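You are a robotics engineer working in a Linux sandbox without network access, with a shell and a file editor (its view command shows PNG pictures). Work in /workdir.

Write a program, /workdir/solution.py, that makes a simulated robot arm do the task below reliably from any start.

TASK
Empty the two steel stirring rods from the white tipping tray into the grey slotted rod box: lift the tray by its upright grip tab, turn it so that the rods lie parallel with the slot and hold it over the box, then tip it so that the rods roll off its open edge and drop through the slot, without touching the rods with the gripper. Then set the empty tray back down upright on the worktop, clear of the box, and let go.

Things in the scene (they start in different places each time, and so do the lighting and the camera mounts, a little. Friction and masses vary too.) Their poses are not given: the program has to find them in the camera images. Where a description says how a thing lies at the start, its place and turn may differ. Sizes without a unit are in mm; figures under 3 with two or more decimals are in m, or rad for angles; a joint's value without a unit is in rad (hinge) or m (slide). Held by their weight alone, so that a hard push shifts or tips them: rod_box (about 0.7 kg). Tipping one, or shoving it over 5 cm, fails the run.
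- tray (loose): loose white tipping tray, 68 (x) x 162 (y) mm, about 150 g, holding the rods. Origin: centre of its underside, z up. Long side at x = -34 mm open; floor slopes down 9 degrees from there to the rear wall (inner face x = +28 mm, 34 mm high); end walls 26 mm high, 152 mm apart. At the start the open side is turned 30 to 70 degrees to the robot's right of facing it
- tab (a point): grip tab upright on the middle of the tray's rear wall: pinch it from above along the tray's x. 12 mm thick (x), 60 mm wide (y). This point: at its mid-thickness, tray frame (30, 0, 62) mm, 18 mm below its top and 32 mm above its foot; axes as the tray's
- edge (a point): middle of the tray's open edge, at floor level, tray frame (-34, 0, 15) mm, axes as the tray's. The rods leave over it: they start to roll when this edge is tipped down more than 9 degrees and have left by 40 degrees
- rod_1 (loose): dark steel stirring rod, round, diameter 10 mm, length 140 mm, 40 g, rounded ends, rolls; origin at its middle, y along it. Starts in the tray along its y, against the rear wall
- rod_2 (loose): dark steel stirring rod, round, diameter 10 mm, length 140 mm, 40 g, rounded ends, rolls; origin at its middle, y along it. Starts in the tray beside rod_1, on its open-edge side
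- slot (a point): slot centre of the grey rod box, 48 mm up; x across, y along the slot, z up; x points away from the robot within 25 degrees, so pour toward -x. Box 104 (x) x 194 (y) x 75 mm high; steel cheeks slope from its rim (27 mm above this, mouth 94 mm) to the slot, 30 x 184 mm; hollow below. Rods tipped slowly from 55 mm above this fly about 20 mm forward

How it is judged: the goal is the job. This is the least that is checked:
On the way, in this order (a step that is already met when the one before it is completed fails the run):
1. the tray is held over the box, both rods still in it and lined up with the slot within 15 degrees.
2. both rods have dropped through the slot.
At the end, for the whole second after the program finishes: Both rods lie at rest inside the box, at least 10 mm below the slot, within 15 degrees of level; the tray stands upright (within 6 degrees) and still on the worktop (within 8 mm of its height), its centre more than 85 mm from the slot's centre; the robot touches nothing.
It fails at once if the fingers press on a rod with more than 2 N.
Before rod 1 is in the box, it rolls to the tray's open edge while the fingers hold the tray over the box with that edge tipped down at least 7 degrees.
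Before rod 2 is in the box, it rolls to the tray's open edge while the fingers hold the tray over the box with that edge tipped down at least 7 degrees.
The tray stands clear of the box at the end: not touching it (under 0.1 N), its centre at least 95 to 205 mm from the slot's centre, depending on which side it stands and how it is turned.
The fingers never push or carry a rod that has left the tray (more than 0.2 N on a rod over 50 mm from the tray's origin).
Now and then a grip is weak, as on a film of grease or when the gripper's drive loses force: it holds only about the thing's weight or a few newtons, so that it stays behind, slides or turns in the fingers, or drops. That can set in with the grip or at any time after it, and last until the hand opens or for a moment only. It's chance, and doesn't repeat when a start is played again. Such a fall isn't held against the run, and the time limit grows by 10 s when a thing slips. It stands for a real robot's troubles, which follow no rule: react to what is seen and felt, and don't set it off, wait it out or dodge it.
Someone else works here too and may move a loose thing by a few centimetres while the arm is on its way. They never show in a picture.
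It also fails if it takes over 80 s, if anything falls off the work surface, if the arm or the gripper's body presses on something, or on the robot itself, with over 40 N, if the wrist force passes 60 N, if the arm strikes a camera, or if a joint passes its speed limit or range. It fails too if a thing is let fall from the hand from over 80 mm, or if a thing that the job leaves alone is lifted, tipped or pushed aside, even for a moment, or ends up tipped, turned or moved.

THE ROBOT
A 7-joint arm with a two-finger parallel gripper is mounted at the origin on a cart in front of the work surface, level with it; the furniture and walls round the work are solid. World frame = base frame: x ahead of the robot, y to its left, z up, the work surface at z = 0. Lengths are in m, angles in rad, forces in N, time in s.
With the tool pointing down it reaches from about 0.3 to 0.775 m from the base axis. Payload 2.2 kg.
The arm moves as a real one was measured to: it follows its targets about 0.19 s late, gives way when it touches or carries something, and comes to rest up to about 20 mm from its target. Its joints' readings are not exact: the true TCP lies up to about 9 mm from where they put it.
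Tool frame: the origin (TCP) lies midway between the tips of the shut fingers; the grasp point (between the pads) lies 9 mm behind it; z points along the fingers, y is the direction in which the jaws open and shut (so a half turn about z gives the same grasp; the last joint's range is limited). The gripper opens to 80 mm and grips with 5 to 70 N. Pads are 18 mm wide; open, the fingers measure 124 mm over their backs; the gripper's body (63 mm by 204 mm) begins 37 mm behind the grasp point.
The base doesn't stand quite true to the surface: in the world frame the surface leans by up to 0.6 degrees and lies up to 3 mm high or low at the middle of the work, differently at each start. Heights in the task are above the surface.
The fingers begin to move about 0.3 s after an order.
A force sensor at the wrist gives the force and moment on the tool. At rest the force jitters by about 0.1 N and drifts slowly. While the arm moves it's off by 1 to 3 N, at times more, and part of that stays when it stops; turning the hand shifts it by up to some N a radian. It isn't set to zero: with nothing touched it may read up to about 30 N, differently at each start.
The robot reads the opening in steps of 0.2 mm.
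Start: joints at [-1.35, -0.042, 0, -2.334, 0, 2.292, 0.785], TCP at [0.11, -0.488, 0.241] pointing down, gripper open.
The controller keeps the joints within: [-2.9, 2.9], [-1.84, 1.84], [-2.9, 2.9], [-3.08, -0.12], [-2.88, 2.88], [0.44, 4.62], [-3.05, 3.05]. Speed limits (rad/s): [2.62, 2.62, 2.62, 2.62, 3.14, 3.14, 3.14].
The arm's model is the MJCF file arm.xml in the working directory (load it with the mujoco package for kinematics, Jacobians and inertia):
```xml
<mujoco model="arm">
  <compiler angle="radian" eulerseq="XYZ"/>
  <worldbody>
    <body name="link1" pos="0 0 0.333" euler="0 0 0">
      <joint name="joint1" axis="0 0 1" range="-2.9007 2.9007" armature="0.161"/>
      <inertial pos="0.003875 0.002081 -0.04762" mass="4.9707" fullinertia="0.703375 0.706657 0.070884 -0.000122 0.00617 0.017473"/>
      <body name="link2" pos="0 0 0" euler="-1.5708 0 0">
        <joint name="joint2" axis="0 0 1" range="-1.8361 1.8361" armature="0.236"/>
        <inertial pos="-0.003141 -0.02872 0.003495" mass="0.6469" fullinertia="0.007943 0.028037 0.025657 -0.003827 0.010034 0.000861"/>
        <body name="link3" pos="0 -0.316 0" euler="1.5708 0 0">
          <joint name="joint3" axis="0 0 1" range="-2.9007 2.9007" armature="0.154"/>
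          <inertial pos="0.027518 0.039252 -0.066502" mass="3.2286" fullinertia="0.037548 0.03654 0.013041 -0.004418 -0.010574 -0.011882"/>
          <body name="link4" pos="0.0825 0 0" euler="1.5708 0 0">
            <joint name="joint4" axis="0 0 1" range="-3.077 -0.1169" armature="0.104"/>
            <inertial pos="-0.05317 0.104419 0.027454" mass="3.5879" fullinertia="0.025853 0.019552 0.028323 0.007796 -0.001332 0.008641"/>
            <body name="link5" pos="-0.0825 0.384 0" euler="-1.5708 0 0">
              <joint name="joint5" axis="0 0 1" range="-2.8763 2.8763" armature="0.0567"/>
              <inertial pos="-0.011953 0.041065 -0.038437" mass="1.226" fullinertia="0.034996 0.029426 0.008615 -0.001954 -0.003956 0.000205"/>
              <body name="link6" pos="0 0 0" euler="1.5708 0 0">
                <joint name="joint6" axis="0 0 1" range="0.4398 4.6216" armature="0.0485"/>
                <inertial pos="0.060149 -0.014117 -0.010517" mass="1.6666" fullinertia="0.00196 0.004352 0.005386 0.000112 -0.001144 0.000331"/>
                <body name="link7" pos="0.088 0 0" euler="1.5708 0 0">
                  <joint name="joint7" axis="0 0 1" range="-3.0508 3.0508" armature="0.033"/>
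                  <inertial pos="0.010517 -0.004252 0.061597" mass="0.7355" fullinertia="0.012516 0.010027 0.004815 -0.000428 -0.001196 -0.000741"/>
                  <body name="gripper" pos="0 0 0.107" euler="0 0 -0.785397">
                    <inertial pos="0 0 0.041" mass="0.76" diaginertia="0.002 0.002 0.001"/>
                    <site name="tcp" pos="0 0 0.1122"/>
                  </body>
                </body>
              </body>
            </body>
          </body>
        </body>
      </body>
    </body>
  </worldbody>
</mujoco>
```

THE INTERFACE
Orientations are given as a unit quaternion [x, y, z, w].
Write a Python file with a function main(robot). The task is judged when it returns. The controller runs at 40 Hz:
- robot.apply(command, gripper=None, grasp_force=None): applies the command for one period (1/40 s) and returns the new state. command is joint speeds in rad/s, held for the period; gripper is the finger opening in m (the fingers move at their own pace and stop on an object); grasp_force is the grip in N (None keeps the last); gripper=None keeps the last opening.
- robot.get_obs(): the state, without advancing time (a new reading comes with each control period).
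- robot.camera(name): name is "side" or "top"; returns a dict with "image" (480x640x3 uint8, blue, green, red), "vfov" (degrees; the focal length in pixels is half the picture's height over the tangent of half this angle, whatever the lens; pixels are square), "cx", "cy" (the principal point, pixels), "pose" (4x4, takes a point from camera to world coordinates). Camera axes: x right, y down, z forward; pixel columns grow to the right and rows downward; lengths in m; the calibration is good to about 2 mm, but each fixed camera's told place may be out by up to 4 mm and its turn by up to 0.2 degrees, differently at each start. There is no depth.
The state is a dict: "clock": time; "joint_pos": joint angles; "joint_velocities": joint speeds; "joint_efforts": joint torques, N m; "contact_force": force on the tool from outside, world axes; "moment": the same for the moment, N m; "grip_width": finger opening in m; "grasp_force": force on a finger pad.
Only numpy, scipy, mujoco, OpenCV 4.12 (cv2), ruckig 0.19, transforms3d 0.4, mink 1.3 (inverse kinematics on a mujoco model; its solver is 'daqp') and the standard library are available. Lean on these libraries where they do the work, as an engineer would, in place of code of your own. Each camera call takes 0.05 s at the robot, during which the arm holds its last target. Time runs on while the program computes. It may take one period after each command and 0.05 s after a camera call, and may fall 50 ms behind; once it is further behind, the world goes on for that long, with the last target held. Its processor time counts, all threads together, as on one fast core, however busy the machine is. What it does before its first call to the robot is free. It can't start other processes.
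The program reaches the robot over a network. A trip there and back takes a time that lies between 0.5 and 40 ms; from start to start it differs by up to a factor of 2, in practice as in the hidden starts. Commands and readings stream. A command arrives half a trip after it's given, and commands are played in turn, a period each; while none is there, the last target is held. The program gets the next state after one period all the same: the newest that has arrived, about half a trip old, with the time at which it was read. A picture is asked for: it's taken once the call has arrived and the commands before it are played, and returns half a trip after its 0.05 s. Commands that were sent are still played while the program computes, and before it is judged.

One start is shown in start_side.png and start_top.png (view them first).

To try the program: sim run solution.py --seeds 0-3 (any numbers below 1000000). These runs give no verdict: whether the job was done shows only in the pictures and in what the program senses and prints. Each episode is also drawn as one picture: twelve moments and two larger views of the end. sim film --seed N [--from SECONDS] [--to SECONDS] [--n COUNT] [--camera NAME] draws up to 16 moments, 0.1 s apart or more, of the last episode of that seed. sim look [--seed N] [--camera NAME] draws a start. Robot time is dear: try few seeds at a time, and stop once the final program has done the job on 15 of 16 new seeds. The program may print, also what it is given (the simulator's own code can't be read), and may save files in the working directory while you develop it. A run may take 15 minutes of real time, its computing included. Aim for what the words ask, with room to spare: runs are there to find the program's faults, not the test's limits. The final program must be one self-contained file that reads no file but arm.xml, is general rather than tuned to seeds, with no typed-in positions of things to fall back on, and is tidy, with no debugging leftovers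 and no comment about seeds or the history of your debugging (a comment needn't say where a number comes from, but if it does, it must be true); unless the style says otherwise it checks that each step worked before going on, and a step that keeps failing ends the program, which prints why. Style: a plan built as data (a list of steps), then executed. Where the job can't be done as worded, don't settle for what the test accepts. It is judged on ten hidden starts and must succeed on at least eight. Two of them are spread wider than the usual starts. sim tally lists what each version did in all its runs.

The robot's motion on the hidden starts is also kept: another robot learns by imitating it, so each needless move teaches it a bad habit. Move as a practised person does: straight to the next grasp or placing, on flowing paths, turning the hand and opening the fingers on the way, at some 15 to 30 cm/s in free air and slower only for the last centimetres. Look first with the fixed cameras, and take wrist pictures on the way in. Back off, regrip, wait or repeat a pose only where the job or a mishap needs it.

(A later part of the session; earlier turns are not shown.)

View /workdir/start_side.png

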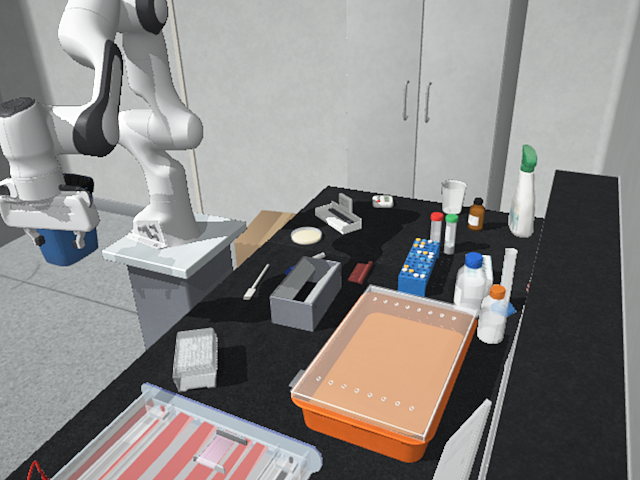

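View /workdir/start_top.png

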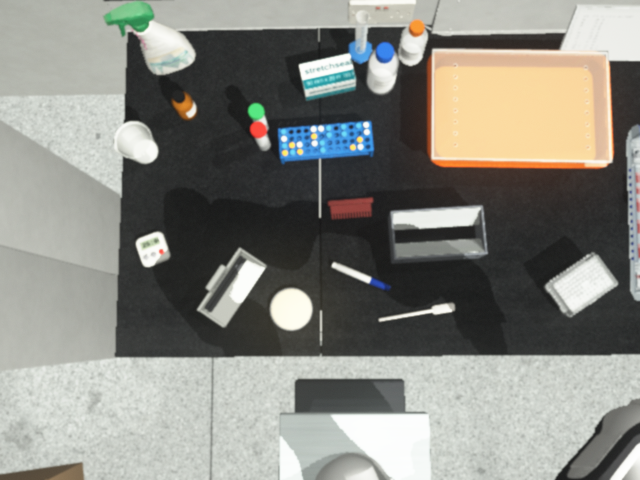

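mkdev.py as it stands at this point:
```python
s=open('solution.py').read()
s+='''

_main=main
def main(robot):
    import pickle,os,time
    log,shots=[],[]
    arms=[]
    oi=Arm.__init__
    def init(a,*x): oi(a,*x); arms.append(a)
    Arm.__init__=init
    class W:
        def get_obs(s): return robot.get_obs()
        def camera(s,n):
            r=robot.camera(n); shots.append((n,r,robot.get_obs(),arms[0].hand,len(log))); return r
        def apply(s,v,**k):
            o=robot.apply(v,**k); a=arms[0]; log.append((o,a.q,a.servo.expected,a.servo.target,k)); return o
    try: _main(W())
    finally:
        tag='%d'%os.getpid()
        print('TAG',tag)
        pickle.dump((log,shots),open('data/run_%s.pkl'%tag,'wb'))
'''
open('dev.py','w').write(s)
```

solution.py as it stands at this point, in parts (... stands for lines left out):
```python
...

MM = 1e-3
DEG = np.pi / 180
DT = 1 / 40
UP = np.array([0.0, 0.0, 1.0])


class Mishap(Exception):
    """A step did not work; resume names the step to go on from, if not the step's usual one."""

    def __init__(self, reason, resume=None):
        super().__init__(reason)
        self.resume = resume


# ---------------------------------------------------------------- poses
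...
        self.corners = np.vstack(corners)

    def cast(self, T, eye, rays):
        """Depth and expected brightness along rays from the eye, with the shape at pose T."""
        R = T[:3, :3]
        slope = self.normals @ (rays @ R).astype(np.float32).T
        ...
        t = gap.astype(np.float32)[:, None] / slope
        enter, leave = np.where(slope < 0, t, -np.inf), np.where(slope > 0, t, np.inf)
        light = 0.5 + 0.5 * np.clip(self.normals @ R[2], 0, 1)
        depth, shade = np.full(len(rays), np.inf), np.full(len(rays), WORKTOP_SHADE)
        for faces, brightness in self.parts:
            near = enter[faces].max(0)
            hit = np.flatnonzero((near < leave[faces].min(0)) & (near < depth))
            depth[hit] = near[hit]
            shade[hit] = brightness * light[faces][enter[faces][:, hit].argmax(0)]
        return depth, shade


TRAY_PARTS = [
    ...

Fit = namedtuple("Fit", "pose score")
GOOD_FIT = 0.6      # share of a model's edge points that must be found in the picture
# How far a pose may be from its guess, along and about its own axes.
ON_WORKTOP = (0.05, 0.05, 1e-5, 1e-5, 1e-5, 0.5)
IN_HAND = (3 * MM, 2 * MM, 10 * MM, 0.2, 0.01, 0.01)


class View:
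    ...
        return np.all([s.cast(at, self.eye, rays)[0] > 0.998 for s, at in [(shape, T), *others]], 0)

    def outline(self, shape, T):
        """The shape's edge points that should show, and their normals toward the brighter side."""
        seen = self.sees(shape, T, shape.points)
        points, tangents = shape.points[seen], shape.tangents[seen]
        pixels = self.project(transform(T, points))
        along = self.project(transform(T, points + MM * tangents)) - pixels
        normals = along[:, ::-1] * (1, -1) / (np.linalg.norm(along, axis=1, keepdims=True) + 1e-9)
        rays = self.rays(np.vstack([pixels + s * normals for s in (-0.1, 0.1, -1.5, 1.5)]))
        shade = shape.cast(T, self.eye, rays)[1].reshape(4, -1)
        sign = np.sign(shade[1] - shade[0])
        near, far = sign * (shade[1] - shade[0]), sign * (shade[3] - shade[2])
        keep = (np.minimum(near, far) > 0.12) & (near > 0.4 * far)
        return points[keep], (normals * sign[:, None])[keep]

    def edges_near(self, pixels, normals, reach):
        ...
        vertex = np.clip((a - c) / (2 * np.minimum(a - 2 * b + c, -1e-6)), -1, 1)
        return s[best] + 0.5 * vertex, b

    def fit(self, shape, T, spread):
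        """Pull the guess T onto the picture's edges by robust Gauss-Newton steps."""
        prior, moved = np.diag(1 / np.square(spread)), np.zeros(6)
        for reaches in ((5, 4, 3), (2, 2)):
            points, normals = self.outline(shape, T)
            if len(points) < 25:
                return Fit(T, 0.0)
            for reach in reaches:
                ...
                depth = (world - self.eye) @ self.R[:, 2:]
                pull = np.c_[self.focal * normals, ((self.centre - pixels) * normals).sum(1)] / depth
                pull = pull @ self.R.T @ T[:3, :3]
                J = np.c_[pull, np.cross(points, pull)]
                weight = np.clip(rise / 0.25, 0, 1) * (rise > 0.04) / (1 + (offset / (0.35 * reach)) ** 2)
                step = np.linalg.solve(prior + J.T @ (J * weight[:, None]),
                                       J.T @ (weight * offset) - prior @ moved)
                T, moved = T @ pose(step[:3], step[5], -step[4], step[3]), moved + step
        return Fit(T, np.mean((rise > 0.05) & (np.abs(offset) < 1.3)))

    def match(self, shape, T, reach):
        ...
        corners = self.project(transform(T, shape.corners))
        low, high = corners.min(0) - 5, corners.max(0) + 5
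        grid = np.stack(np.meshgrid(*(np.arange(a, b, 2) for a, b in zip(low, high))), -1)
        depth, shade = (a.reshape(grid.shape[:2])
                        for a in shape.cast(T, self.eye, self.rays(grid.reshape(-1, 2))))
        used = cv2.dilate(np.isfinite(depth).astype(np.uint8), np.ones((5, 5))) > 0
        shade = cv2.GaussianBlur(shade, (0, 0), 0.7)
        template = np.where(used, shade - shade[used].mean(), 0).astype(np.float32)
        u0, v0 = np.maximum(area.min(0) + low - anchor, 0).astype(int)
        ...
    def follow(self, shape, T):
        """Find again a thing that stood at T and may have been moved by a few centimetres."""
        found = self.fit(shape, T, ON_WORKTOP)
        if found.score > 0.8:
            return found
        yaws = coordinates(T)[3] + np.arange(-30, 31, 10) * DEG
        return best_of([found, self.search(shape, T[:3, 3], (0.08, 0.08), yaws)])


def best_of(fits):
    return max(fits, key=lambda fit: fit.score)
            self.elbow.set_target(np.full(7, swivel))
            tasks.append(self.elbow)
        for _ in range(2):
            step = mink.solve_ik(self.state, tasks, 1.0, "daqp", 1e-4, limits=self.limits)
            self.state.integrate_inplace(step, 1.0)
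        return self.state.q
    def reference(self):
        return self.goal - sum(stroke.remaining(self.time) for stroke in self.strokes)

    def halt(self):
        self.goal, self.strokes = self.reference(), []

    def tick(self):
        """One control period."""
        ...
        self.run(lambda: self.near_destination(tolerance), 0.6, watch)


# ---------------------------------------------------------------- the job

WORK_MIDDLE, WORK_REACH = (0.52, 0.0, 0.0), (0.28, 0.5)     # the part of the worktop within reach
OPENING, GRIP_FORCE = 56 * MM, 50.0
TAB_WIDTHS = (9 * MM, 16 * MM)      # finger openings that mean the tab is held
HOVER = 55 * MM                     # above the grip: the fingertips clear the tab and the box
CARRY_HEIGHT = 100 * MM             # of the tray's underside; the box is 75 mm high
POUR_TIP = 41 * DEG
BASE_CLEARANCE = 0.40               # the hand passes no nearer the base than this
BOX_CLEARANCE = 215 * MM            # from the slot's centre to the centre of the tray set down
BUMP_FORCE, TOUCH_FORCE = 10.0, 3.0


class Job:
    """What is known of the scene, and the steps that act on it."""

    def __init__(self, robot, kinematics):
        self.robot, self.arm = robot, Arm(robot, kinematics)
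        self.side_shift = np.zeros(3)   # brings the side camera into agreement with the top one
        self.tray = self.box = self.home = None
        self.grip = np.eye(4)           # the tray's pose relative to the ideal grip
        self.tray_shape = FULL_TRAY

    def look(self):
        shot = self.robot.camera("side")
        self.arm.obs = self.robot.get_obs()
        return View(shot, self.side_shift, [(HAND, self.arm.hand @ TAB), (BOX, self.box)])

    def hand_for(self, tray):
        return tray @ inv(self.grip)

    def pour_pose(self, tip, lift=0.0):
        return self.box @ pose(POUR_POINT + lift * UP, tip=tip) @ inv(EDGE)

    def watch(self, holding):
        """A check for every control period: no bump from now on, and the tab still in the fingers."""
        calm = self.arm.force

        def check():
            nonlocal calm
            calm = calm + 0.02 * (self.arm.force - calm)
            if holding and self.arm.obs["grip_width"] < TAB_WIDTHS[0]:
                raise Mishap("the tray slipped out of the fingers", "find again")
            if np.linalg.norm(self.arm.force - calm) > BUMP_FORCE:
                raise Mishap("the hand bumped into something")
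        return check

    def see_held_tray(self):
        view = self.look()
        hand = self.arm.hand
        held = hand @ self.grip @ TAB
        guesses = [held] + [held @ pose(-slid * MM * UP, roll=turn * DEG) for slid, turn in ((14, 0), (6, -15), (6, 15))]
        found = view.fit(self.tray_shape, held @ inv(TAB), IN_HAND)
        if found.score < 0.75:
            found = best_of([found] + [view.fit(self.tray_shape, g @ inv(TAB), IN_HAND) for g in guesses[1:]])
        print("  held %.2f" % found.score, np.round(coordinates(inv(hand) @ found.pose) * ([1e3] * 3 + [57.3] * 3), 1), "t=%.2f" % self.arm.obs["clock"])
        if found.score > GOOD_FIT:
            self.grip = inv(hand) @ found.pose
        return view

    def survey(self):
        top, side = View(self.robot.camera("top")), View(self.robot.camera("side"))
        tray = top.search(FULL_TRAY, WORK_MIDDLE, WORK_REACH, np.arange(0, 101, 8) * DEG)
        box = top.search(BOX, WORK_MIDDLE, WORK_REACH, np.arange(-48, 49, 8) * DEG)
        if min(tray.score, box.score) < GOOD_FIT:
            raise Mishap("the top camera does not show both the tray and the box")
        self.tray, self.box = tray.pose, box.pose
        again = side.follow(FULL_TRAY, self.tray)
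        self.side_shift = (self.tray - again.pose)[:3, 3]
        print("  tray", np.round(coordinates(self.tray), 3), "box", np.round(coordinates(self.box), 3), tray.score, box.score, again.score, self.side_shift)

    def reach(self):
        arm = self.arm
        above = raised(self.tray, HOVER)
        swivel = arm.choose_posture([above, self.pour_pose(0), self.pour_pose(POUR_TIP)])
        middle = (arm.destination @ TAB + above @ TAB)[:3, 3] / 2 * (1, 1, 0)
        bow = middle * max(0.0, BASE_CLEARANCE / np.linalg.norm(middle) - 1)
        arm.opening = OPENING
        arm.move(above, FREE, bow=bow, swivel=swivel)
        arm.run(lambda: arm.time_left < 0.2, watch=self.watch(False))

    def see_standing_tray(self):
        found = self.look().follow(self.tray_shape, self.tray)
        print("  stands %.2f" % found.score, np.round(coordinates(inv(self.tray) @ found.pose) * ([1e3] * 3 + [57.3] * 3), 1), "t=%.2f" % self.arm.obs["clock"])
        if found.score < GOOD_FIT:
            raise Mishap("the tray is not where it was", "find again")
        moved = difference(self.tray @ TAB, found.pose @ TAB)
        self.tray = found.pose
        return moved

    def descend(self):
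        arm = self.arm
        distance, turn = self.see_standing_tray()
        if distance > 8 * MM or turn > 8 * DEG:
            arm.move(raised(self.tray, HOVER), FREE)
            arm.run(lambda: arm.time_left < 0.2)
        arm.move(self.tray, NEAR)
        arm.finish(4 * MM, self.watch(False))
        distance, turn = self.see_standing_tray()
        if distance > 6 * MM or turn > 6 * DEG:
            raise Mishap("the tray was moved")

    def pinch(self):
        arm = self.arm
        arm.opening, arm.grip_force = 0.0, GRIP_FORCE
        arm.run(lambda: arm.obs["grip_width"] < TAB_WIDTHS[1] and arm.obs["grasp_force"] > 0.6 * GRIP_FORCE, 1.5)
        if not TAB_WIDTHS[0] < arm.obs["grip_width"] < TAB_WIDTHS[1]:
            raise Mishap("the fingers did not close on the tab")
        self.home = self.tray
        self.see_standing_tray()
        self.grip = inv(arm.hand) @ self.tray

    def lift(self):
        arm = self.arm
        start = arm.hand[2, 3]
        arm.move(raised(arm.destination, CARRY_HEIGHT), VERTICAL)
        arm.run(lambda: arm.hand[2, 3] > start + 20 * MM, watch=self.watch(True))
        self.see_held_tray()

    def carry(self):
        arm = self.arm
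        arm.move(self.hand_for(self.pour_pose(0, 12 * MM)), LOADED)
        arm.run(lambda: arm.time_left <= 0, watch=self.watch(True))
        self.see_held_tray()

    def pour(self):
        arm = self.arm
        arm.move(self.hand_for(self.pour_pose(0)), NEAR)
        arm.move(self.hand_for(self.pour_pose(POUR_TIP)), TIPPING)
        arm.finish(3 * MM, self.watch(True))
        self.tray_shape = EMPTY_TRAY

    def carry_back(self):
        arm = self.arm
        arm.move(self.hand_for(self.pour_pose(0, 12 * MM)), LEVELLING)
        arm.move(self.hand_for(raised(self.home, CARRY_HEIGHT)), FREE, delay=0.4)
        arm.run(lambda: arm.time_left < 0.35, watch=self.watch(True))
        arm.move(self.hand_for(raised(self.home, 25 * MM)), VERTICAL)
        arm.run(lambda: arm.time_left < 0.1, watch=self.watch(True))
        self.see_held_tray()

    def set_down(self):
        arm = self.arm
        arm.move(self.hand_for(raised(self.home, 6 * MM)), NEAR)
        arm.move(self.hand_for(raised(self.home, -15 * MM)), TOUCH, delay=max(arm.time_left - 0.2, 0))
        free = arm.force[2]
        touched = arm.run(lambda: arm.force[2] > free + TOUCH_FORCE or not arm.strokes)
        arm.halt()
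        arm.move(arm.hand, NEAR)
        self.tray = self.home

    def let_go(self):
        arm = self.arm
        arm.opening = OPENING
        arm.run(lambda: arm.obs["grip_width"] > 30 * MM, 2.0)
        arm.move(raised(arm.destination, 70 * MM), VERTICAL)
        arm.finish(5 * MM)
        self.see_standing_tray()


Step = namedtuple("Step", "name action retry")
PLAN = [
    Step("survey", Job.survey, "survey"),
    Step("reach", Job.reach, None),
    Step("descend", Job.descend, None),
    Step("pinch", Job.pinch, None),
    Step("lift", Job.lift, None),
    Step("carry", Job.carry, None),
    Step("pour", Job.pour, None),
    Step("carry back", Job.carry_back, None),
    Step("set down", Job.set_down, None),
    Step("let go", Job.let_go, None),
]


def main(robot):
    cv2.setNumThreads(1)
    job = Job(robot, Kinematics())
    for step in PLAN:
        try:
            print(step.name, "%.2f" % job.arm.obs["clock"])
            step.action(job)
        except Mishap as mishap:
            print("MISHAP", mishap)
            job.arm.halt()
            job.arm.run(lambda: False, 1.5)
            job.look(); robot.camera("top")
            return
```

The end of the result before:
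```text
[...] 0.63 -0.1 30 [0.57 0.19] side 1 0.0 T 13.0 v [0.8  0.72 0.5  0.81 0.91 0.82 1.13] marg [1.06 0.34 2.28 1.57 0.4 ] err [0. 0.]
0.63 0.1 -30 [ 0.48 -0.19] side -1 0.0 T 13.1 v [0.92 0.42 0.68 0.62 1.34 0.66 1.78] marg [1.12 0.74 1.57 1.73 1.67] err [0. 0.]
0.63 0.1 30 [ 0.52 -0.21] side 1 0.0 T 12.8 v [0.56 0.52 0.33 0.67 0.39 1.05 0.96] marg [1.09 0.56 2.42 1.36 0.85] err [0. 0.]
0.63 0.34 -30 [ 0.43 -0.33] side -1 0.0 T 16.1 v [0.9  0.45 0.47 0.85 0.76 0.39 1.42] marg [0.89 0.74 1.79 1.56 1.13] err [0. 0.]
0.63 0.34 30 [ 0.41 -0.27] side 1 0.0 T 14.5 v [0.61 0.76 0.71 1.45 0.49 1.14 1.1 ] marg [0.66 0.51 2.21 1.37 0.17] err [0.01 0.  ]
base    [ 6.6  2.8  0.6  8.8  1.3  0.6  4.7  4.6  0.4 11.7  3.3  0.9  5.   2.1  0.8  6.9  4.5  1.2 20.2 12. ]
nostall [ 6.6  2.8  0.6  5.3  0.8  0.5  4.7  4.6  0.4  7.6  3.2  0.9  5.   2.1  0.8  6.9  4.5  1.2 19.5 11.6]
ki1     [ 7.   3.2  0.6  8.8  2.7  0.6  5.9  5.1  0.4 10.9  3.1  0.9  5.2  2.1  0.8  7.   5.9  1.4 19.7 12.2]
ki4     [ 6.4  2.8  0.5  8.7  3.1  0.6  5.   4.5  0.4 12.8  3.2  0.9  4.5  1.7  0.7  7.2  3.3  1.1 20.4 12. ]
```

```bash
cd /workdir; python - <<'E'
s=open('/workdir/solution.py').read()
def rep(a,b):
    global s
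    assert s.count(a)==1,(a,s.count(a)); s=s.replace(a,b)
rep('"daqp", 1e-4','"daqp", 3e-4')
rep('''    """A step did not work; resume names the step to go on from, if not the step's usual one."""

    def __init__(self, reason, resume=None):
        super().__init__(reason)
        self.resume = resume
''','''    """A step did not work; remedy names an entry of REMEDIES, if not the step's usual one."""

    def __init__(self, reason, remedy=None):
        super().__init__(reason)
        self.remedy = remedy


class Hopeless(Exception):
    """The job cannot be finished."""
''')
# vision
rep('''Depth and expected brightness along rays from the eye, with the shape at pose T."""''','''Depth, and brightness in shadow and lit from above, along rays that meet the shape at T."""''')
rep('''        depth, shade = np.full(len(rays), np.inf), np.full(len(rays), WORKTOP_SHADE)
''','''        depth = np.full(len(rays), np.inf)
        flat, lit = np.full((2, len(rays)), WORKTOP_SHADE)
''')
rep('''            depth[hit] = near[hit]
            shade[hit] = brightness * light[faces][enter[faces][:, hit].argmax(0)]
        return depth, shade
''','''            depth[hit], flat[hit] = near[hit], brightness
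            lit[hit] = brightness * light[faces][enter[faces][:, hit].argmax(0)]
        return depth, flat, lit
''')
rep('''# How far a pose may be from its guess, along and about its own axes.
ON_WORKTOP = (0.05, 0.05, 1e-5, 1e-5, 1e-5, 0.5)
IN_HAND = (3 * MM, 2 * MM, 10 * MM, 0.2, 0.01, 0.01)
''','''# How freely a fit may shift a pose along its own axes and turn it about them.
ON_WORKTOP = (0.05, 0.05, 1e-5, 1e-5, 1e-5, 0.5)
HELD_FIRMLY = (1 * MM, 1 * MM, 1 * MM, 0.002, 0.002, 0.002)
SLIPPING = (1 * MM, 0.5 * MM, 5 * MM, 0.05, 0.002, 0.002)
''')
rep('''        """The shape's edge points that should show, and their normals toward the brighter side."""
''','''        """The shape's edge points that should show, their normals toward the brighter side, and
        which of them show in shadow too."""
''')
rep('''        shade = shape.cast(T, self.eye, rays)[1].reshape(4, -1)
        sign = np.sign(shade[1] - shade[0])
        near, far = sign * (shade[1] - shade[0]), sign * (shade[3] - shade[2])
''','''        _, flat, lit = (a.reshape(4, -1) for a in shape.cast(T, self.eye, rays))
        sign = np.sign(lit[1] - lit[0])
        near, far = sign * (lit[1] - lit[0]), sign * (lit[3] - lit[2])
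''')
rep("return points[keep], (normals * sign[:, None])[keep]","return points[keep], (normals * sign[:, None])[keep], (sign * (flat[3] - flat[2]) > 0.2)[keep]")
rep('''    def fit(self, shape, T, spread):
        """Pull the guess T onto the picture's edges by robust Gauss-Newton steps."""
        prior, moved = np.diag(1 / np.square(spread)), np.zeros(6)
''','''    def fit(self, shape, T, freedom, pivot=np.eye(4)):
        """Pull the guess T onto the picture's edges by robust Gauss-Newton steps about pivot."""
        prior, moved = np.diag(1 / np.square(freedom)), np.zeros(6)
''')
rep('''            points, normals = self.outline(shape, T)
            if len(points) < 25:''','''            points, normals, sure = self.outline(shape, T)
            if sure.sum() < 20:''')
rep("np.cross(points, pull)]","np.cross(points - pivot[:3, 3], pull)]")
rep('''                T, moved = T @ pose(step[:3], step[5], -step[4], step[3]), moved + step
        return Fit(T, np.mean((rise > 0.05) & (np.abs(offset) < 1.3)))''','''                T = T @ pivot @ pose(step[:3], step[5], -step[4], step[3]) @ inv(pivot)
                moved += step
        return Fit(T, np.mean(((rise > 0.04) & (np.abs(offset) < 1.3))[sure]))''')
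rep('''        depth, shade = (a.reshape(grid.shape[:2])
                        for a in shape.cast(T, self.eye, self.rays(grid.reshape(-1, 2))))
''','''        depth, flat, lit = (a.reshape(grid.shape[:2])
                            for a in shape.cast(T, self.eye, self.rays(grid.reshape(-1, 2))))
''')
rep("cv2.GaussianBlur(shade, (0, 0), 0.7)","cv2.GaussianBlur(flat + lit, (0, 0), 0.7)")
rep('''        if found.score > 0.8:
            return found
        yaws = coordinates(T)[3] + np.arange(-30, 31, 10) * DEG
        return best_of([found, self.search(shape, T[:3, 3], (0.08, 0.08), yaws)])

''','''        if found.score > 0.85:
            return found
        yaws = coordinates(T)[3] + np.arange(-30, 31, 10) * DEG
        return best_of([found, self.search(shape, T[:3, 3], (0.07, 0.07), yaws)])

    def shows_rods(self, T):
        """Whether a dark rod lies in the tray at T; None if their place is out of sight."""
        along = np.arange(-60, 61, 5) * MM
        lines = []
        for x, z in ((23, 16.1), (13, 17.1), (-10, 11.3), (-24, 13.5)):
            points = np.c_[np.full_like(along, x * MM), along, np.full_like(along, z * MM)]
            points = points[self.sees(EMPTY_TRAY, T, points)]
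            if len(points) >= 5:
                lines.append((x > 0, np.median(self.sample(self.project(transform(T, points))[None]))))
        pixels = self.project(transform(T, EMPTY_TRAY.corners))
        return lines


class Worktop:
    """A map of how far each place on the dark worktop is from anything that stands on it."""
    CELL, ORIGIN, SIZE = 3 * MM, np.array([0.15, -0.65]), (260, 430)
    FOOTPRINT = np.array([(x, y, 0) for x in np.linspace(-34, 34, 7) for y in np.linspace(-81, 81, 15)]) * MM

    def __init__(self, top, tray):
        places = np.zeros((*self.SIZE, 3))
        places[..., :2] = self.ORIGIN + self.CELL * np.moveaxis(np.indices(self.SIZE), 0, -1)
        value = top.image.max(2)
        tray_outline = cv2.convexHull(np.round(top.project(transform(tray, EMPTY_TRAY.corners))).astype(np.int32))
        dark = np.median(cv2.remap(value, top.project(places).astype(np.float32), None, cv2.INTER_LINEAR)[60:160, 80:350])
        free = (value < 1.4 * dark + 15).astype(np.uint8)
        cv2.fillConvexPoly(free, tray_outline, 1)
        cv2.polylines(free, [tray_outline], True, 1, 5)
        free = cv2.remap(free, top.project(places).astype(np.float32), None, cv2.INTER_NEAREST)
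        self.room = cv2.distanceTransform(free, cv2.DIST_L2, 5) * self.CELL

    def free_spot(self, near, box, reach):
        """The upright tray pose nearest to near that has room round it and is clear of the box."""
        steps = np.arange(-reach, reach + MM, 8 * MM)
        shifts = np.stack(np.meshgrid(steps, steps), -1).reshape(-1, 2)
        centres = near[:2, 3] + shifts
        travel = np.linalg.norm(shifts, axis=1)
        crowding = np.maximum(BOX_CLEARANCE - np.linalg.norm(centres - box[:2, 3], axis=1), 0)
        options = []
        for turn in np.array([0, -20, 20]) * DEG:
            yaw = coordinates(near)[3] + turn
            points = centres[:, None] + transform(pose(yaw=yaw), self.FOOTPRINT)[:, :2]
            cells = np.clip((points - self.ORIGIN) / self.CELL + 0.5, 0, np.subtract(self.SIZE, 1)).astype(int)
            room = self.room[cells[..., 0], cells[..., 1]].min(1)
            cost = travel + 0.05 * abs(turn) + 20 * crowding + 6 * np.maximum(18 * MM - room, 0) + (room < 4 * MM)
            options.append((cost.min(), pose((*centres[cost.argmin()], 0), yaw)))
        return min(options, key=lambda option: option[0])[1]

''')
rep('''    def halt(self):
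        self.goal, self.strokes = self.reference(), []
''','''    def halt(self, over=0.0):
        """Brake along the path for this long, and drop what is left of the strokes."""
        for rate in np.linspace(self.rate, 0, round(over / DT) + 1)[1:] if self.strokes else ():
            self.rate = rate
            self.tick()
        self.goal, self.strokes, self.rate = self.reference(), [], 1.0

    def photograph(self, camera):
        """A picture, and the hand's pose at the moment it was taken."""
        before, shot = self.obs, self.robot.camera(camera)
        self.obs = self.robot.get_obs()
        share = max(0.0, 1 - CAMERA_TIME / max(self.obs["clock"] - before["clock"], CAMERA_TIME))
        q = (1 - share) * np.array(before["joint_pos"]) + share * np.array(self.obs["joint_pos"])
        return shot, self.kinematics.tcp(q) @ inv(self.tool)
''')
rep("DT = 1 / 40\n","DT = 1 / 40\nCAMERA_TIME = 0.05\n")
s=s[:s.index("# ---------------------------------------------------------------- the job")]
s+='''# ---------------------------------------------------------------- the job

WORK_MIDDLE, WORK_REACH = (0.52, 0.0, 0.0), (0.28, 0.5)     # the part of the worktop within reach
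OPENING = 56 * MM
GRIP_FORCE, FULL_FORCE = 45.0, 70.0
TAB_WIDTHS = (9 * MM, 16 * MM)      # finger openings that mean the tab is held
HOVER = 55 * MM                     # above the grip: the fingertips clear the tab and the box
CARRY_HEIGHT = 102 * MM             # of the tray's underside; the box is 75 mm high
POUR_TIP = 41 * DEG
BASE_CLEARANCE = 0.40               # the hand passes no nearer the base than this
BOX_CLEARANCE = 215 * MM            # from the slot's centre to the centre of the tray set down
BUMP_FORCE, TOUCH_FORCE = 9.0, 3.0


def dbg(name, score, T, job):
    print("    %s %.2f" % (name, score), np.round(coordinates(T) * ([1e3] * 3 + [57.3] * 3), 1), "t=%.2f" % job.arm.obs["clock"])


class Job:
    """What is known of the scene, and the steps that act on it."""

    def __init__(self, robot, kinematics):
        self.arm = Arm(robot, kinematics)
        self.side_shift = np.zeros(3)   # brings the side camera into agreement with the top one
        self.box = self.worktop = None
        self.tray = None                # where the tray stands, or last stood
        self.spot = None                # where it is to be set down
        self.grip = np.eye(4)           # the held tray's pose relative to the ideal grip
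        self.poured = False

    # -- knowledge

    @property
    def tray_shape(self):
        return EMPTY_TRAY if self.poured else FULL_TRAY

    @property
    def held(self):
        return self.arm.hand @ self.grip

    def hand_for(self, tray):
        return tray @ inv(self.grip)

    def pour_pose(self, tip):
        return self.box @ pose(POUR_POINT, tip=tip) @ inv(EDGE)

    def over_box(self):
        level = self.pour_pose(0)
        return raised(level, CARRY_HEIGHT - level[2, 3])

    def unfinished(self):
        return not self.poured or np.linalg.norm((self.tray - self.box)[:2, 3]) < BOX_CLEARANCE - 10 * MM

    # -- sensing

    def look(self, holding=False):
        shot, hand = self.arm.photograph("side")
        blockers = [(HAND, hand @ TAB), (BOX, self.box)] + holding * [(self.tray_shape, hand @ self.grip)]
        return View(shot, self.side_shift, blockers), hand

    def see_standing_tray(self):
        """Update the standing tray's pose; returns how far its tab has moved and turned."""
        view, _ = self.look()
        found = view.follow(self.tray_shape, self.tray)
        dbg("stands", found.score, inv(self.tray) @ found.pose, self)
        print("      ", np.round(view.shows_rods(found.pose), 2).ravel())
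        if found.score < GOOD_FIT:
            raise Mishap("the tray is not where it was", "search")
        moved, self.tray = difference(self.tray @ TAB, found.pose @ TAB), found.pose
        return moved

    def see_slip(self, view, hand):
        """Whether the tray has slid or turned in the fingers; if so, update the grip."""
        held = hand @ self.grip
        firm = view.fit(self.tray_shape, held, HELD_FIRMLY, TAB)
        dbg("firm", firm.score, inv(held) @ firm.pose, self)
        if firm.score > 0.8 and difference(held, firm.pose)[0] < 8 * MM:
            return False
        guesses = [held @ TAB @ pose(-slid * MM * UP, roll=turn * DEG) @ inv(TAB)
                   for slid, turn in ((0, 0), (16, 0), (6, -14), (6, 14))]
        loose = best_of(view.fit(self.tray_shape, guess, SLIPPING, TAB) for guess in guesses)
        dbg("loose", loose.score, inv(held @ TAB) @ loose.pose @ TAB, self)
        slid, turned = difference(held @ TAB, loose.pose @ TAB)
        better = loose.score > firm.score + 0.12 or difference(held, firm.pose)[0] > 8 * MM
        if loose.score < GOOD_FIT or not better or (slid < 8 * MM and turned < 7 * DEG):
            return False
        self.grip = inv(hand) @ loose.pose
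        return True

    def see_box(self, view):
        """Whether the box has been moved; if so, update its pose."""
        found = view.follow(BOX, self.box)
        dbg("box", found.score, inv(self.box) @ found.pose, self)
        distance, turn = difference(self.box, found.pose)
        if found.score < 0.5 or (distance < 6 * MM and turn < 3 * DEG):
            return False
        self.box = found.pose
        return True

    def watch(self, holding=False, wary=False):
        """A check for every control period: no bump, the tab still held, and if wary, held firmly."""
        arm, calm = self.arm, self.arm.force

        def check():
            nonlocal calm
            calm = calm + 0.02 * (arm.force - calm)
            if holding and arm.obs["grip_width"] < TAB_WIDTHS[0]:
                self.tray = pose(self.held[:3, 3] * (1, 1, 0), coordinates(self.held)[3])
                raise Mishap("the tray slipped out of the fingers", "search")
            if holding and arm.obs["grasp_force"] < 0.4 * GRIP_FORCE:
                if arm.grip_force != FULL_FORCE: print("    WEAK", arm.obs["clock"])
                arm.grip_force = FULL_FORCE
                if wary:
                    raise Mishap("the grip has gone weak", "regrip")
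            if np.linalg.norm(arm.force - calm) > BUMP_FORCE:
                raise Mishap("the hand or the tray bumped into something")
        return check

    # -- steps

    def survey(self):
        top, side = (View(self.arm.photograph(camera)[0]) for camera in ("top", "side"))
        tray = top.search(FULL_TRAY, WORK_MIDDLE, WORK_REACH, np.arange(0, 101, 8) * DEG)
        box = top.search(BOX, WORK_MIDDLE, WORK_REACH, np.arange(-48, 49, 8) * DEG)
        if min(tray.score, box.score) < GOOD_FIT:
            raise Mishap("the top camera does not show both the tray and the box")
        self.tray, self.box = tray.pose, box.pose
        self.worktop = Worktop(top, self.tray)
        side.blockers = [(BOX, self.box), (FULL_TRAY, self.tray)]
        shifts = []
        for shape, T in side.blockers:
            again = side.follow(shape, T)
            dbg("survey", again.score, T, self)
            if again.score > GOOD_FIT and difference(T, again.pose)[0] < 25 * MM:
                shifts.append((T - again.pose)[:3, 3])
        if not shifts:
            raise Mishap("the two cameras disagree")
        print("    ", np.round(np.array(shifts)[:, :2].ravel() * 1e3, 1), tray.score, box.score)
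        self.side_shift = np.mean(shifts, 0)

    def reach(self):
        """Fly to just above the tab, turning the hand and setting the fingers on the way."""
        arm, above = self.arm, raised(self.tray, HOVER)
        swivel = arm.choose_posture([above, self.pour_pose(0), self.pour_pose(POUR_TIP)])
        middle = (arm.destination @ TAB + above @ TAB)[:3, 3] / 2 * (1, 1, 0)
        bow = middle * max(0.0, BASE_CLEARANCE / np.linalg.norm(middle) - 1)
        arm.opening = OPENING
        arm.move(above, FREE, bow=bow, swivel=swivel)
        for _ in range(3):
            arm.run(lambda: arm.time_left < 0.25, watch=self.watch())
            distance, turn = self.see_standing_tray()
            if distance < 8 * MM and turn < 8 * DEG:
                return
            arm.move(raised(self.tray, HOVER), FREE)
        raise Mishap("the tray does not stay put")

    def straddle(self):
        """Bring the open fingers down on either side of the tab."""
        self.arm.move(self.tray, NEAR)
        self.arm.finish(3 * MM, self.watch())
        distance, turn = self.see_standing_tray()
        if distance > 6 * MM or turn > 6 * DEG:
            raise Mishap("the tray was moved")

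    def pinch(self):
        arm = self.arm
        arm.opening, arm.grip_force = 0.0, GRIP_FORCE
        firm = arm.run(lambda: arm.obs["grip_width"] < TAB_WIDTHS[1] and arm.obs["grasp_force"] > 0.8 * GRIP_FORCE, 1.3)
        if not TAB_WIDTHS[0] < arm.obs["grip_width"] < TAB_WIDTHS[1]:
            raise Mishap("the fingers did not close on the tab")
        if not firm:
            raise Mishap("the grip is weak", "loosen")
        self.see_standing_tray()
        self.grip = inv(arm.hand) @ self.tray

    def lift(self):
        arm = self.arm
        arm.move(raised(arm.destination, CARRY_HEIGHT), VERTICAL)
        arm.run(lambda: arm.time_left < 0.2, watch=self.watch(holding=True, wary=True))
        if self.see_slip(*self.look(holding=True)):
            raise Mishap("the tray slipped in the fingers", "regrip")

    def carry(self):
        """Take the tray over the box, turning the rods parallel with the slot."""
        arm = self.arm
        for _ in range(4):
            arm.move(self.hand_for(self.over_box()), LOADED)
            arm.run(lambda: arm.time_left < 0.05, watch=self.watch(holding=True))
            view, hand = self.look(holding=True)
            if not any([self.see_slip(view, hand), self.see_box(view)]):
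                return
        raise Mishap("the tray and the box do not stay lined up")

    def pour(self):
        arm = self.arm
        arm.move(self.hand_for(self.pour_pose(POUR_TIP)), TIPPING)
        arm.finish(3 * MM, self.watch(holding=True))
        self.poured = True

    def carry_back(self):
        self.spot = self.worktop.free_spot(self.tray, self.box, 64 * MM)
        self.arm.move(self.hand_for(self.over_box()), LEVELLING)
        self.fly_to_spot(FREE, delay=0.3)

    def fly_to_spot(self, pace, delay=0.0):
        arm = self.arm
        dbg("spot", 0, inv(self.tray) @ self.spot, self)
        arm.move(self.hand_for(raised(self.spot, (arm.destination @ self.grip)[2, 3])), pace, delay)
        arm.run(lambda: arm.time_left < 0.45, watch=self.watch(holding=True))

    def set_down(self):
        """Lower the tray, slowly for the last centimetre or two, until the worktop takes its weight."""
        arm, watch = self.arm, self.watch(holding=True)
        if self.held[2, 3] > 50 * MM:
            arm.move(self.hand_for(raised(self.spot, 30 * MM)), VERTICAL)
            arm.run(lambda: arm.time_left < 0.15, watch=watch)
            self.see_slip(*self.look(holding=True))
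        arm.move(self.hand_for(raised(self.spot, min(10 * MM, self.held[2, 3]))), NEAR)
        arm.move(self.hand_for(raised(self.spot, -25 * MM)), TOUCH, delay=max(arm.time_left - 0.3, 0))
        free = arm.force[2]
        arm.run(lambda: arm.force[2] > free + TOUCH_FORCE or not arm.strokes)
        print("    touch at %.1f" % (self.held[2, 3] * 1e3), arm.force[2] - free)
        arm.halt()
        arm.move(raised(arm.destination, arm.hand[2, 3] - arm.destination[2, 3] - 1 * MM), NEAR)
        self.tray = self.spot

    def open_fingers(self):
        arm = self.arm
        arm.opening = OPENING
        if not arm.run(lambda: arm.obs["grip_width"] > 30 * MM, 2.0):
            raise Mishap("the fingers did not open")

    def withdraw(self):
        """Rise until the fingertips are well above the tab."""
        arm = self.arm
        arm.move(raised(arm.destination, max(0.0, HOVER + 10 * MM - arm.destination[2, 3])), VERTICAL)
        arm.finish(5 * MM)

    def confirm(self):
        self.see_standing_tray()

    # -- steps that put things right

    def retreat_to_spot(self):
        """Head for the nearest place where the tray can be put down."""
        here = self.arm.destination @ self.grip
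        if here[2, 3] < CARRY_HEIGHT - 15 * MM or np.linalg.norm((here - self.tray)[:2, 3]) < 10 * MM:
            self.spot = self.tray
        else:
            self.spot = self.worktop.free_spot(self.tray, self.box, 64 * MM)
            self.fly_to_spot(LOADED)

    def refind(self):
        self.see_standing_tray()

    def search(self):
        """Find the tray after it was dropped or moved."""
        view, _ = self.look()
        yaws = coordinates(self.tray)[3] + np.arange(-60, 61, 10) * DEG
        found = view.search(self.tray_shape, self.tray[:3, 3], (0.12, 0.12), yaws)
        dbg("search", found.score, inv(self.tray) @ found.pose, self)
        if found.score < 0.75:
            raise Hopeless("the tray is not standing upright on the worktop")
        self.tray = found.pose


Step = namedtuple("Step", "name action remedy needed", defaults=(None, None))


def unpoured(job):
    return not job.poured


PLAN = [
    Step("survey the worktop", Job.survey, "look again"),
    Step("reach for the tab", Job.reach, "search", Job.unfinished),
    Step("straddle the tab", Job.straddle, "search", Job.unfinished),
    Step("pinch the tab", Job.pinch, "search", Job.unfinished),
    Step("lift the tray", Job.lift, "regrip", Job.unfinished),
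    Step("carry it over the box", Job.carry, "regrip", unpoured),
    Step("pour the rods", Job.pour, "regrip", unpoured),
    Step("carry it back", Job.carry_back, "regrip"),
    Step("set it down", Job.set_down, "search"),
    Step("let go", Job.open_fingers),
    Step("withdraw", Job.withdraw),
    Step("confirm", Job.confirm, "search"),
]
LOOSEN = [Step("open the fingers", Job.open_fingers), Step("see how the tray stands", Job.refind, "search")]
# For each kind of mishap: the steps that put it right, and the step of PLAN to go on from.
REMEDIES = {
    "look again": ([], "survey the worktop"),
    "loosen": (LOOSEN, "straddle the tab"),
    "regrip": ([Step("head for a free place", Job.retreat_to_spot, "search"),
                Step("put the tray down", Job.set_down, "search"), *LOOSEN], "straddle the tab"),
    "search": ([Step("open the fingers", Job.open_fingers), Step("withdraw", Job.withdraw),
                Step("search for the tray", Job.search)], "reach for the tab"),
}
MAX_FAILURES = 4


def main(robot):
    cv2.setNumThreads(1)
    kinematics = Kinematics()
    job = Job(robot, kinematics)
    queue, failures = list(PLAN), Counter()
    while queue:
        step = queue.pop(0)
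        if step.needed and not step.needed(job):
            continue
        print("  %s %.2f" % (step.name, job.arm.obs["clock"]))
        try:
            step.action(job)
        except Mishap as mishap:
            print(f"{job.arm.obs['clock']:.1f} s, {step.name}: {mishap}")
            job.arm.halt(0.15)
            failures[step.name] += 1
            remedy = mishap.remedy or step.remedy
            if remedy is None or failures[step.name] >= MAX_FAILURES:
                print(f"Giving up: '{step.name}' keeps failing.")
                return
            steps, resume = REMEDIES[remedy]
            queue = steps + PLAN[[s.name for s in PLAN].index(resume):]
        except Hopeless as reason:
            print(f"Giving up: {reason}.")
            return
    print("Done: the tray is empty and stands upright, clear of the box.")
'''
open('/workdir/solution.py','w').write(s)
m=open('/workdir/mkdev.py').read()
m=m.replace("        tag=","        try:\n            W().camera('top');W().camera('side')\n        except Exception as e: print(e)\n        tag=")
open('/workdir/mkdev.py','w').write(m)
E
python mkdev.py; sim run dev.py --seeds 2-9
```

```text
seed 2: ran (18.19 s, 0.09 s of it while the program computed)
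  peaks (forces smoothed over 0.04 s; joint_speed as a share of its limit): {'wrist_N': 5.73, 'joint_speed': 0.34}; upsets: ['rod_box was moved 19 mm at 8.0 s']
  printed:
      survey the worktop 0.00
        survey 0.87 [ 602.1 -137.5    0.   -18.9    0.     0. ] t=0.12
        survey 0.87 [427.1 270.8   0.   38.9   0.   -0. ] t=0.12
         [ 0.8  1.7  5.5 -2.7] 0.9947368421052631 1.0
      reach for the tab 0.12
        stands 0.87 [-0.5  3.4 -0.   0.4  0.   0. ] t=3.43
           [1.   0.21 1.   0.24 0.   0.99 0.   0.99]
      straddle the tab 3.43
        stands 0.92 [-0.2  0.1 -0.   0.2  0.   0. ] t=4.47
           [1.   0.21 1.   0.2  0.   0.99 0.   0.99]
      pinch the tab 4.47
        stands 0.91 [ 3.9  2.2 -0.  -1.4  0.   0. ] t=5.37
           [1.   0.21 1.   0.2  0.   0.99 0.   0.99]
      lift the tray 5.37
        firm 0.90 [-0.3 -0.  -0.4  0.   0.   0. ] t=6.23
      carry it over the box 6.23
        firm 0.86 [-0.8  0.5  1.4  0.  -0.   0. ] t=8.70
        box 0.76 [21.3 -3.8 -0.   1.   0.  -0. ] t=8.70
        firm 0.58 [-0.8  0.8  1.6  0.  -0.   0. ] t=9.34
        loose 0.61 [ 0.4  0.1  3.4  0.  -0.   0.8] t=9.34
        box 0.75 [ 0.1  0.  -0.   0.1  0.   0. ] t=9.34
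      pour the rods 9.34
      carry it back 11.57
        spot 0.00 [-0. -0. -0.  0. -0. -0.] t=11.57
      set it down 13.59
        firm 0.84 [ 0.2 -0.1 -0.2  0.   0.  -0. ] t=14.36
        touch at -0.1 21.76036256291024
      let go 15.31
      withdraw 15.86
      confirm 16.68
        stands 0.91 [ 3.1 -0.8 -0.  -0.3  0.  -0. ] t=16.75
           [1.   0.52 1.   0.64 0.   0.99 0.   0.99]
    Done: the tray is empty and stands upright, clear of the box.
    TAG 1548
seed 3: ran (19.58 s, 0.13 s of it while the program computed)
  peaks (forces smoothed over 0.04 s; joint_speed as a share of its limit): {'wrist_N': 7.28, 'joint_speed': 0.57}; upsets: ['rod_box was moved 25 mm at 8.2 s']
  printed:
      survey the worktop 0.00
        survey 0.83 [437.8 285.8  -0.    3.9   0.    0. ] t=0.12
        survey 0.98 [ 483.1 -311.4    0.    36.3    0.    -0. ] t=0.12
         [-9.2  9.4 -6.6  4. ] 0.9318181818181818 0.7840909090909091
      reach for the tab 0.12
        stands 0.96 [ 0.5  3.3 -0.  -0.3  0.  -0. ] t=3.50
           [1.   0.16 1.   0.17 0.   0.49 0.   0.48]
      straddle the tab 3.50
        stands 0.98 [-0.   1.4 -0.   0.   0.   0. ] t=4.54
           [1.   0.16 1.   0.17 0.   0.48 0.   0.48]
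      pinch the tab 4.54
        stands 1.00 [ 2.4  1.  -0.  -1.6  0.   0. ] t=5.43
           [1.   0.16 1.   0.17 0.   0.48 0.   0.48]
      lift the tray 5.43
        firm 0.97 [ 0.8 -0.1 -0.1  0.   0.   0. ] t=6.30
      carry it over the box 6.30
        firm 0.63 [-3.  -0.6  0.6 -0.  -0.   0. ] t=9.39
        loose 0.54 [-2.2 -0.2  2.7 -0.  -0.   2.8] t=9.39
        box 0.89 [-9.9 19.1 -0.   0.6  0.  -0. ] t=9.39
        firm 0.60 [-3.4 -0.6  0.9 -0.  -0.  -0. ] t=10.03
        loose 0.48 [-1.9 -0.2  5.4 -0.  -0.   1. ] t=10.03
        box 0.90 [ 0.1 -0.5 -0.  -0.2  0.  -0. ] t=10.03
      pour the rods 10.03
      carry it back 12.26
        spot 0.00 [ 0. -0.  0.  0. -0.  0.] t=12.26
      set it down 14.96
        firm 1.00 [ 0.9 -0.3 -0.6 -0.   0.   0. ] t=15.72
        touch at 0.1 3.2180321919096055
      let go 16.70
      withdraw 17.25
      confirm 18.07
        stands 1.00 [ 1.3 -3.2 -0.  -0.4  0.  -0. ] t=18.14
           [1.   0.48 1.   0.48 0.   0.49 0.   0.49]
    Done: the tray is empty and stands upright, clear of the box.
    TAG 1549
seed 4: ran (17.72 s, 0.1 s of it while the program computed)
  peaks (forces smoothed over 0.04 s; joint_speed as a share of its limit): {'wrist_N': 4.61, 'joint_speed': 0.36}
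  printed:
      survey the worktop 0.00
        survey 1.00 [ 506.1 -232.9   -0.   -19.3    0.    -0. ] t=0.12
        survey 1.00 [503.4 254.5   0.   20.9   0.   -0. ] t=0.12
         [-1.1 -0.6  2.1 -4.2] 0.9732620320855615 0.8846153846153846
      reach for the tab 0.12
        stands 1.00 [-0.8  2.8  0.   0.3 -0.   0. ] t=3.50
           [1.   0.26 1.   0.26 0.   0.77 0.   0.71]
      straddle the tab 3.50
        stands 0.99 [-0.1 -0.3  0.   0.  -0.   0. ] t=4.53
           [1.   0.22 1.   0.2  0.   0.54 0.   0.54]
      pinch the tab 4.53
        stands 1.00 [-4.6  0.2  0.  -0.8 -0.   0. ] t=5.39
           [1.   0.27 1.   0.2  0.   0.54 0.   0.54]
      lift the tray 5.39
        firm 1.00 [-0.1  0.   0.2  0.  -0.   0. ] t=6.25
      carry it over the box 6.25
        firm 0.94 [ 0.8 -1.7 -2.6  0.   0.   0. ] t=8.86
        box 0.99 [ 2.1 -1.4 -0.   0.  -0.   0. ] t=8.86
      pour the rods 8.86
      carry it back 11.08
        spot 0.00 [ 0. -0. -0.  0.  0. -0.] t=11.08
      set it down 13.16
        firm 1.00 [-0.4 -0.1 -0.2 -0.  -0.   0. ] t=13.92
        touch at 0.2 3.503350385993496
      let go 14.87
      withdraw 15.42
      confirm 16.24
        stands 1.00 [ 1.4  0.2  0.  -1.  -0.   0. ] t=16.30
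           [1.   0.53 1.   0.54 0.   0.54 0.   0.54]
    Done: the tray is empty and stands upright, clear of the box.
    TAG 1554
seed 5: ran (16.53 s, 0.1 s of it while the program computed)
  peaks (forces smoothed over 0.04 s; joint_speed as a share of its limit): {'wrist_N': 8.0, 'joint_speed': 0.56}
  printed:
      survey the worktop 0.00
        survey 0.87 [588.5 209.3  -0.  -10.   -0.    0. ] t=0.12
        survey 0.94 [519.  -75.4   0.   36.1  -0.   -0. ] t=0.12
         [ 3.8 -6.5  1.4 -0.2] 0.9405405405405406 0.6858974358974359
      reach for the tab 0.12
        stands 0.94 [-1.  -3.9 -0.  -0.1  0.   0. ] t=3.42
           [1.   0.2  1.   0.23 0.   0.7  0.   0.66]
      straddle the tab 3.42
        stands 0.94 [ 0.2  0.  -0.  -0.1  0.   0. ] t=4.45
           [1.   0.23 1.   0.31 0.   0.65 0.   0.66]
      pinch the tab 4.45
        stands 0.93 [ 0.7  0.5 -0.  -1.6  0.   0. ] t=5.31
           [1.   0.28 1.   0.33 0.   0.66 0.   0.66]
      lift the tray 5.31
        firm 0.87 [ 0.1 -0.3 -0.7  0.   0.   0. ] t=6.17
      carry it over the box 6.17
        firm 0.84 [-2.5 -0.3  1.7  0.  -0.1  0. ] t=8.12
        box 0.88 [-1.6  0.9 -0.   1.  -0.   0. ] t=8.12
      pour the rods 8.12
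      carry it back 10.39
        spot 0.00 [-0. -0. -0. -0. -0. -0.] t=10.39
      set it down 11.97
        firm 1.00 [ 0.  -0.  -0.2 -0.   0.   0. ] t=12.72
        touch at -0.2 34.394714781305716
      let go 13.68
      withdraw 14.22
      confirm 15.05
        stands 1.00 [ 1.7 -1.1 -0.  -0.1  0.   0. ] t=15.12
           [1.   0.65 1.   0.79 0.   0.66 0.   0.87]
    Done: the tray is empty and stands upright, clear of the box.
    TAG 1555
seed 6: ran (15.48 s, 0.12 s of it while the program computed)
  peaks (forces smoothed over 0.04 s; joint_speed as a share of its limit): {'wrist_N': 5.55, 'joint_speed': 0.38}
  printed:
      survey the worktop 0.00
        survey 0.88 [ 471.2 -136.    -0.    -5.5    0.     0. ] t=0.12
        survey 0.86 [555.4  94.7   0.   40.    0.    0. ] t=0.12
         [-1.5 -7.3 -2.  -5.4] 0.9533678756476683 0.8238636363636364
      reach for the tab 0.12
        stands 0.94 [-0.5 -1.  -0.  -0.3 -0.   0. ] t=3.17
           [1.   0.25 1.   0.29 0.   0.64 0.   0.59]
      straddle the tab 3.17
        stands 0.92 [ 0.  -0.2 -0.   0.   0.   0. ] t=4.22
           [1.   0.21 1.   0.19 0.   0.59 0.   0.59]
      pinch the tab 4.22
        stands 0.94 [ 2.2  1.8 -0.  -1.5  0.   0. ] t=5.11
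           [1.   0.21 1.   0.19 0.   0.59 0.   0.59]
      lift the tray 5.11
        firm 0.93 [-0.5  0.2  0.1 -0.   0.   0. ] t=5.97
      carry it over the box 5.97
        firm 0.98 [-0.1  0.1  0.1  0.  -0.   0. ] t=7.52
        box 0.96 [-0.2  0.8 -0.  -0.2 -0.   0. ] t=7.52
      pour the rods 7.52
      carry it back 9.74
        spot 0.00 [-4.9 -6.3 -0.  -0.  -0.  -0. ] t=9.74
      set it down 10.89
        firm 0.85 [-0.2 -0.1 -0.4 -0.   0.   0. ] t=11.66
        touch at 0.2 4.495568179299156
      let go 12.61
      withdraw 13.16
      confirm 13.98
        stands 0.89 [ 1.5 -1.7 -0.  -0.7  0.   0. ] t=14.05
           [1.   0.46 1.   0.6  0.   0.59 0.   0.6 ]
    Done: the tray is empty and stands upright, clear of the box.
    TAG 1582
seed 7: ran (17.28 s, 0.11 s of it while the program computed)
  peaks (forces smoothed over 0.04 s; joint_speed as a share of its limit): {'wrist_N': 3.9, 'joint_speed': 0.58}
  printed:
      survey the worktop 0.00
        survey 0.92 [481.6 189.3  -0.  -12.6   0.    0. ] t=0.12
        survey 0.92 [ 505.  -153.6    0.    42.5    0.    -0. ] t=0.12
         [ 6.1 -4.   4.5  0.6] 0.9536423841059603 0.8604651162790697
      reach for the tab 0.12
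        stands 0.93 [-1.3 -3.1 -0.   0.3  0.  -0. ] t=3.52
           [1.   0.18 1.   0.18 0.   0.54 0.   0.54]
      straddle the tab 3.52
        stands 0.88 [ 0.1  0.7 -0.   0.1  0.   0. ] t=4.57
           [1.   0.17 1.   0.18 0.   0.53 0.   0.94]
      pinch the tab 4.57
        stands 0.90 [ 4.8  1.1 -0.  -1.5  0.   0. ] t=5.46
           [1.   0.17 1.   0.18 0.   0.53 0.   0.77]
      lift the tray 5.46
        firm 0.94 [ 1.1 -0.2 -0.1 -0.   0.  -0. ] t=6.33
      carry it over the box 6.33
        firm 0.82 [-1.8 -0.1  1.7 -0.  -0.   0. ] t=8.42
        box 0.92 [-0.8  0.7 -0.   0.8  0.   0. ] t=8.42
      pour the rods 8.42
      carry it back 10.67
        spot 0.00 [ 0. -0.  0.  0. -0.  0.] t=10.67
      set it down 12.69
        firm 0.85 [ 0.3 -0.3 -0.5  0.   0.   0. ] t=13.46
        touch at 0.2 3.6437908226679996
      let go 14.41
      withdraw 14.96
      confirm 15.78
        stands 0.89 [ 0.5 -2.2 -0.  -0.4  0.  -0. ] t=15.85
           [1.   0.54 1.   0.54 0.   0.54 0.   0.7 ]
    Done: the tray is empty and stands upright, clear of the box.
    TAG 1585
seed 8: ran (17.09 s, 0.08 s of it while the program computed)
  peaks (forces smoothed over 0.04 s; joint_speed as a share of its limit): {'wrist_N': 4.37, 'joint_speed': 0.53}
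  printed:
      survey the worktop 0.00
        survey 0.95 [ 557.2 -233.7   -0.    13.2    0.    -0. ] t=0.12
        survey 0.90 [545.5 199.2   0.   46.9   0.   -0. ] t=0.12
         [-3.2  3.8 -3.5  7.2] 0.9488636363636364 0.7697368421052632
      reach for the tab 0.12
        stands 0.97 [-1.1 -1.3 -0.  -0.5  0.  -0. ] t=3.40
           [1.   0.3  1.   0.33 0.   0.66 0.   0.66]
      straddle the tab 3.40
        stands 0.97 [-0.1 -0.2 -0.   0.2  0.  -0. ] t=4.44
           [1.   0.3  1.   0.26 0.   0.51 0.   0.51]
      pinch the tab 4.44
        stands 0.97 [-0.5  0.5 -0.  -1.9  0.  -0. ] t=5.33
           [1.   0.31 1.   0.25 0.   0.51 0.   0.51]
      lift the tray 5.33
        firm 0.96 [ 0.5 -0.1 -0.1  0.   0.  -0. ] t=6.20
      carry it over the box 6.20
        firm 0.98 [ 3.9  0.9 -0.1  0.1  0.   0. ] t=8.47
        box 0.96 [ 0.4  1.9 -0.  -0.   0.  -0. ] t=8.47
      pour the rods 8.47
      carry it back 10.69
        spot 0.00 [ 0. -0.  0.  0. -0.  0.] t=10.69
      set it down 12.49
        firm 0.97 [ 0.2  0.2  0.1 -0.   0.   0. ] t=13.26
        touch at 0.1 6.774687091836279
      let go 14.21
      withdraw 14.76
      confirm 15.58
        stands 1.00 [ 1.4 -0.3 -0.  -0.7  0.  -0. ] t=15.65
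           [1.   0.47 1.   0.67 0.   0.51 0.   0.56]
    Done: the tray is empty and stands upright, clear of the box.
    TAG 1588
seed 9: ran (17.37 s, 0.09 s of it while the program computed)
  peaks (forces smoothed over 0.04 s; joint_speed as a share of its limit): {'wrist_N': 5.95, 'joint_speed': 0.65}; upsets: ['rod_box was moved 22 mm at 6.3 s']
  printed:
      survey the worktop 0.00
        survey 0.94 [448.4 117.6  -0.   12.6   0.    0. ] t=0.12
        survey 1.00 [ 484.5 -154.5    0.    76.7   -0.    -0. ] t=0.12
         [11.9 -1.8 10.5 -0.5] 0.9112426035502958 0.8011049723756906
      reach for the tab 0.12
        stands 1.00 [-0.6 -1.1 -0.  -0.5  0.   0. ] t=2.46
           [1.   0.36 1.   0.41 0.   0.98 0.   0.99]
      straddle the tab 2.46
        stands 1.00 [ 0.2  0.3 -0.   0.   0.   0. ] t=3.50
           [1.   0.36 1.   0.28 0.   0.85 0.   0.96]
      pinch the tab 3.50
        stands 1.00 [ 5.2  1.  -0.  -2.2  0.   0. ] t=4.39
           [1.   0.35 1.   0.34 0.   0.75 0.   0.93]
      lift the tray 4.39
        firm 0.99 [ 0.4 -0.3 -0.1 -0.   0.   0. ] t=5.26
      carry it over the box 5.26
        firm 0.75 [-1.5  0.8  2.2  0.  -0.1 -0. ] t=7.15
        loose 0.82 [-0.3  0.   7.2  0.  -0.   2.6] t=7.15
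        box 0.99 [-21.5  -5.2  -0.    0.2  -0.    0. ] t=7.15
        firm 0.79 [-1.5  0.8  2.2  0.  -0.1 -0. ] t=7.82
        loose 0.85 [-0.2 -0.   7.   0.  -0.   2.7] t=7.82
        box 1.00 [-0.  0. -0.  0. -0.  0.] t=7.82
      pour the rods 7.82
      carry it back 10.19
        spot 0.00 [-0.  0.  0. -0.  0. -0.] t=10.19
      set it down 12.72
        firm 1.00 [-0.8  0.9  0.  -0.   0.   0. ] t=13.48
        touch at -0.4 7.319297103032489
      let go 14.48
      withdraw 15.03
      confirm 15.86
        stands 1.00 [-1.7 -1.8 -0.  -0.4 -0.   0. ] t=15.93
           [1.   0.53 1.   0.59 0.   0.97 0.   0.97]
    Done: the tray is empty and stands upright, clear of the box.
    TAG 1607
seed 2 drawn, picture: /workdir/pics/film_30_2.png
seed 3 drawn, picture: /workdir/pics/film_30_3.png
seed 4 drawn, picture: /workdir/pics/film_30_4.png
seed 5 drawn, picture: /workdir/pics/film_30_5.png
seed 6 drawn, picture: /workdir/pics/film_30_6.png
seed 7 drawn, picture: /workdir/pics/film_30_7.png
seed 8 drawn, picture: /workdir/pics/film_30_8.png
seed 9 drawn, picture: /workdir/pics/film_30_9.png
8 run
```

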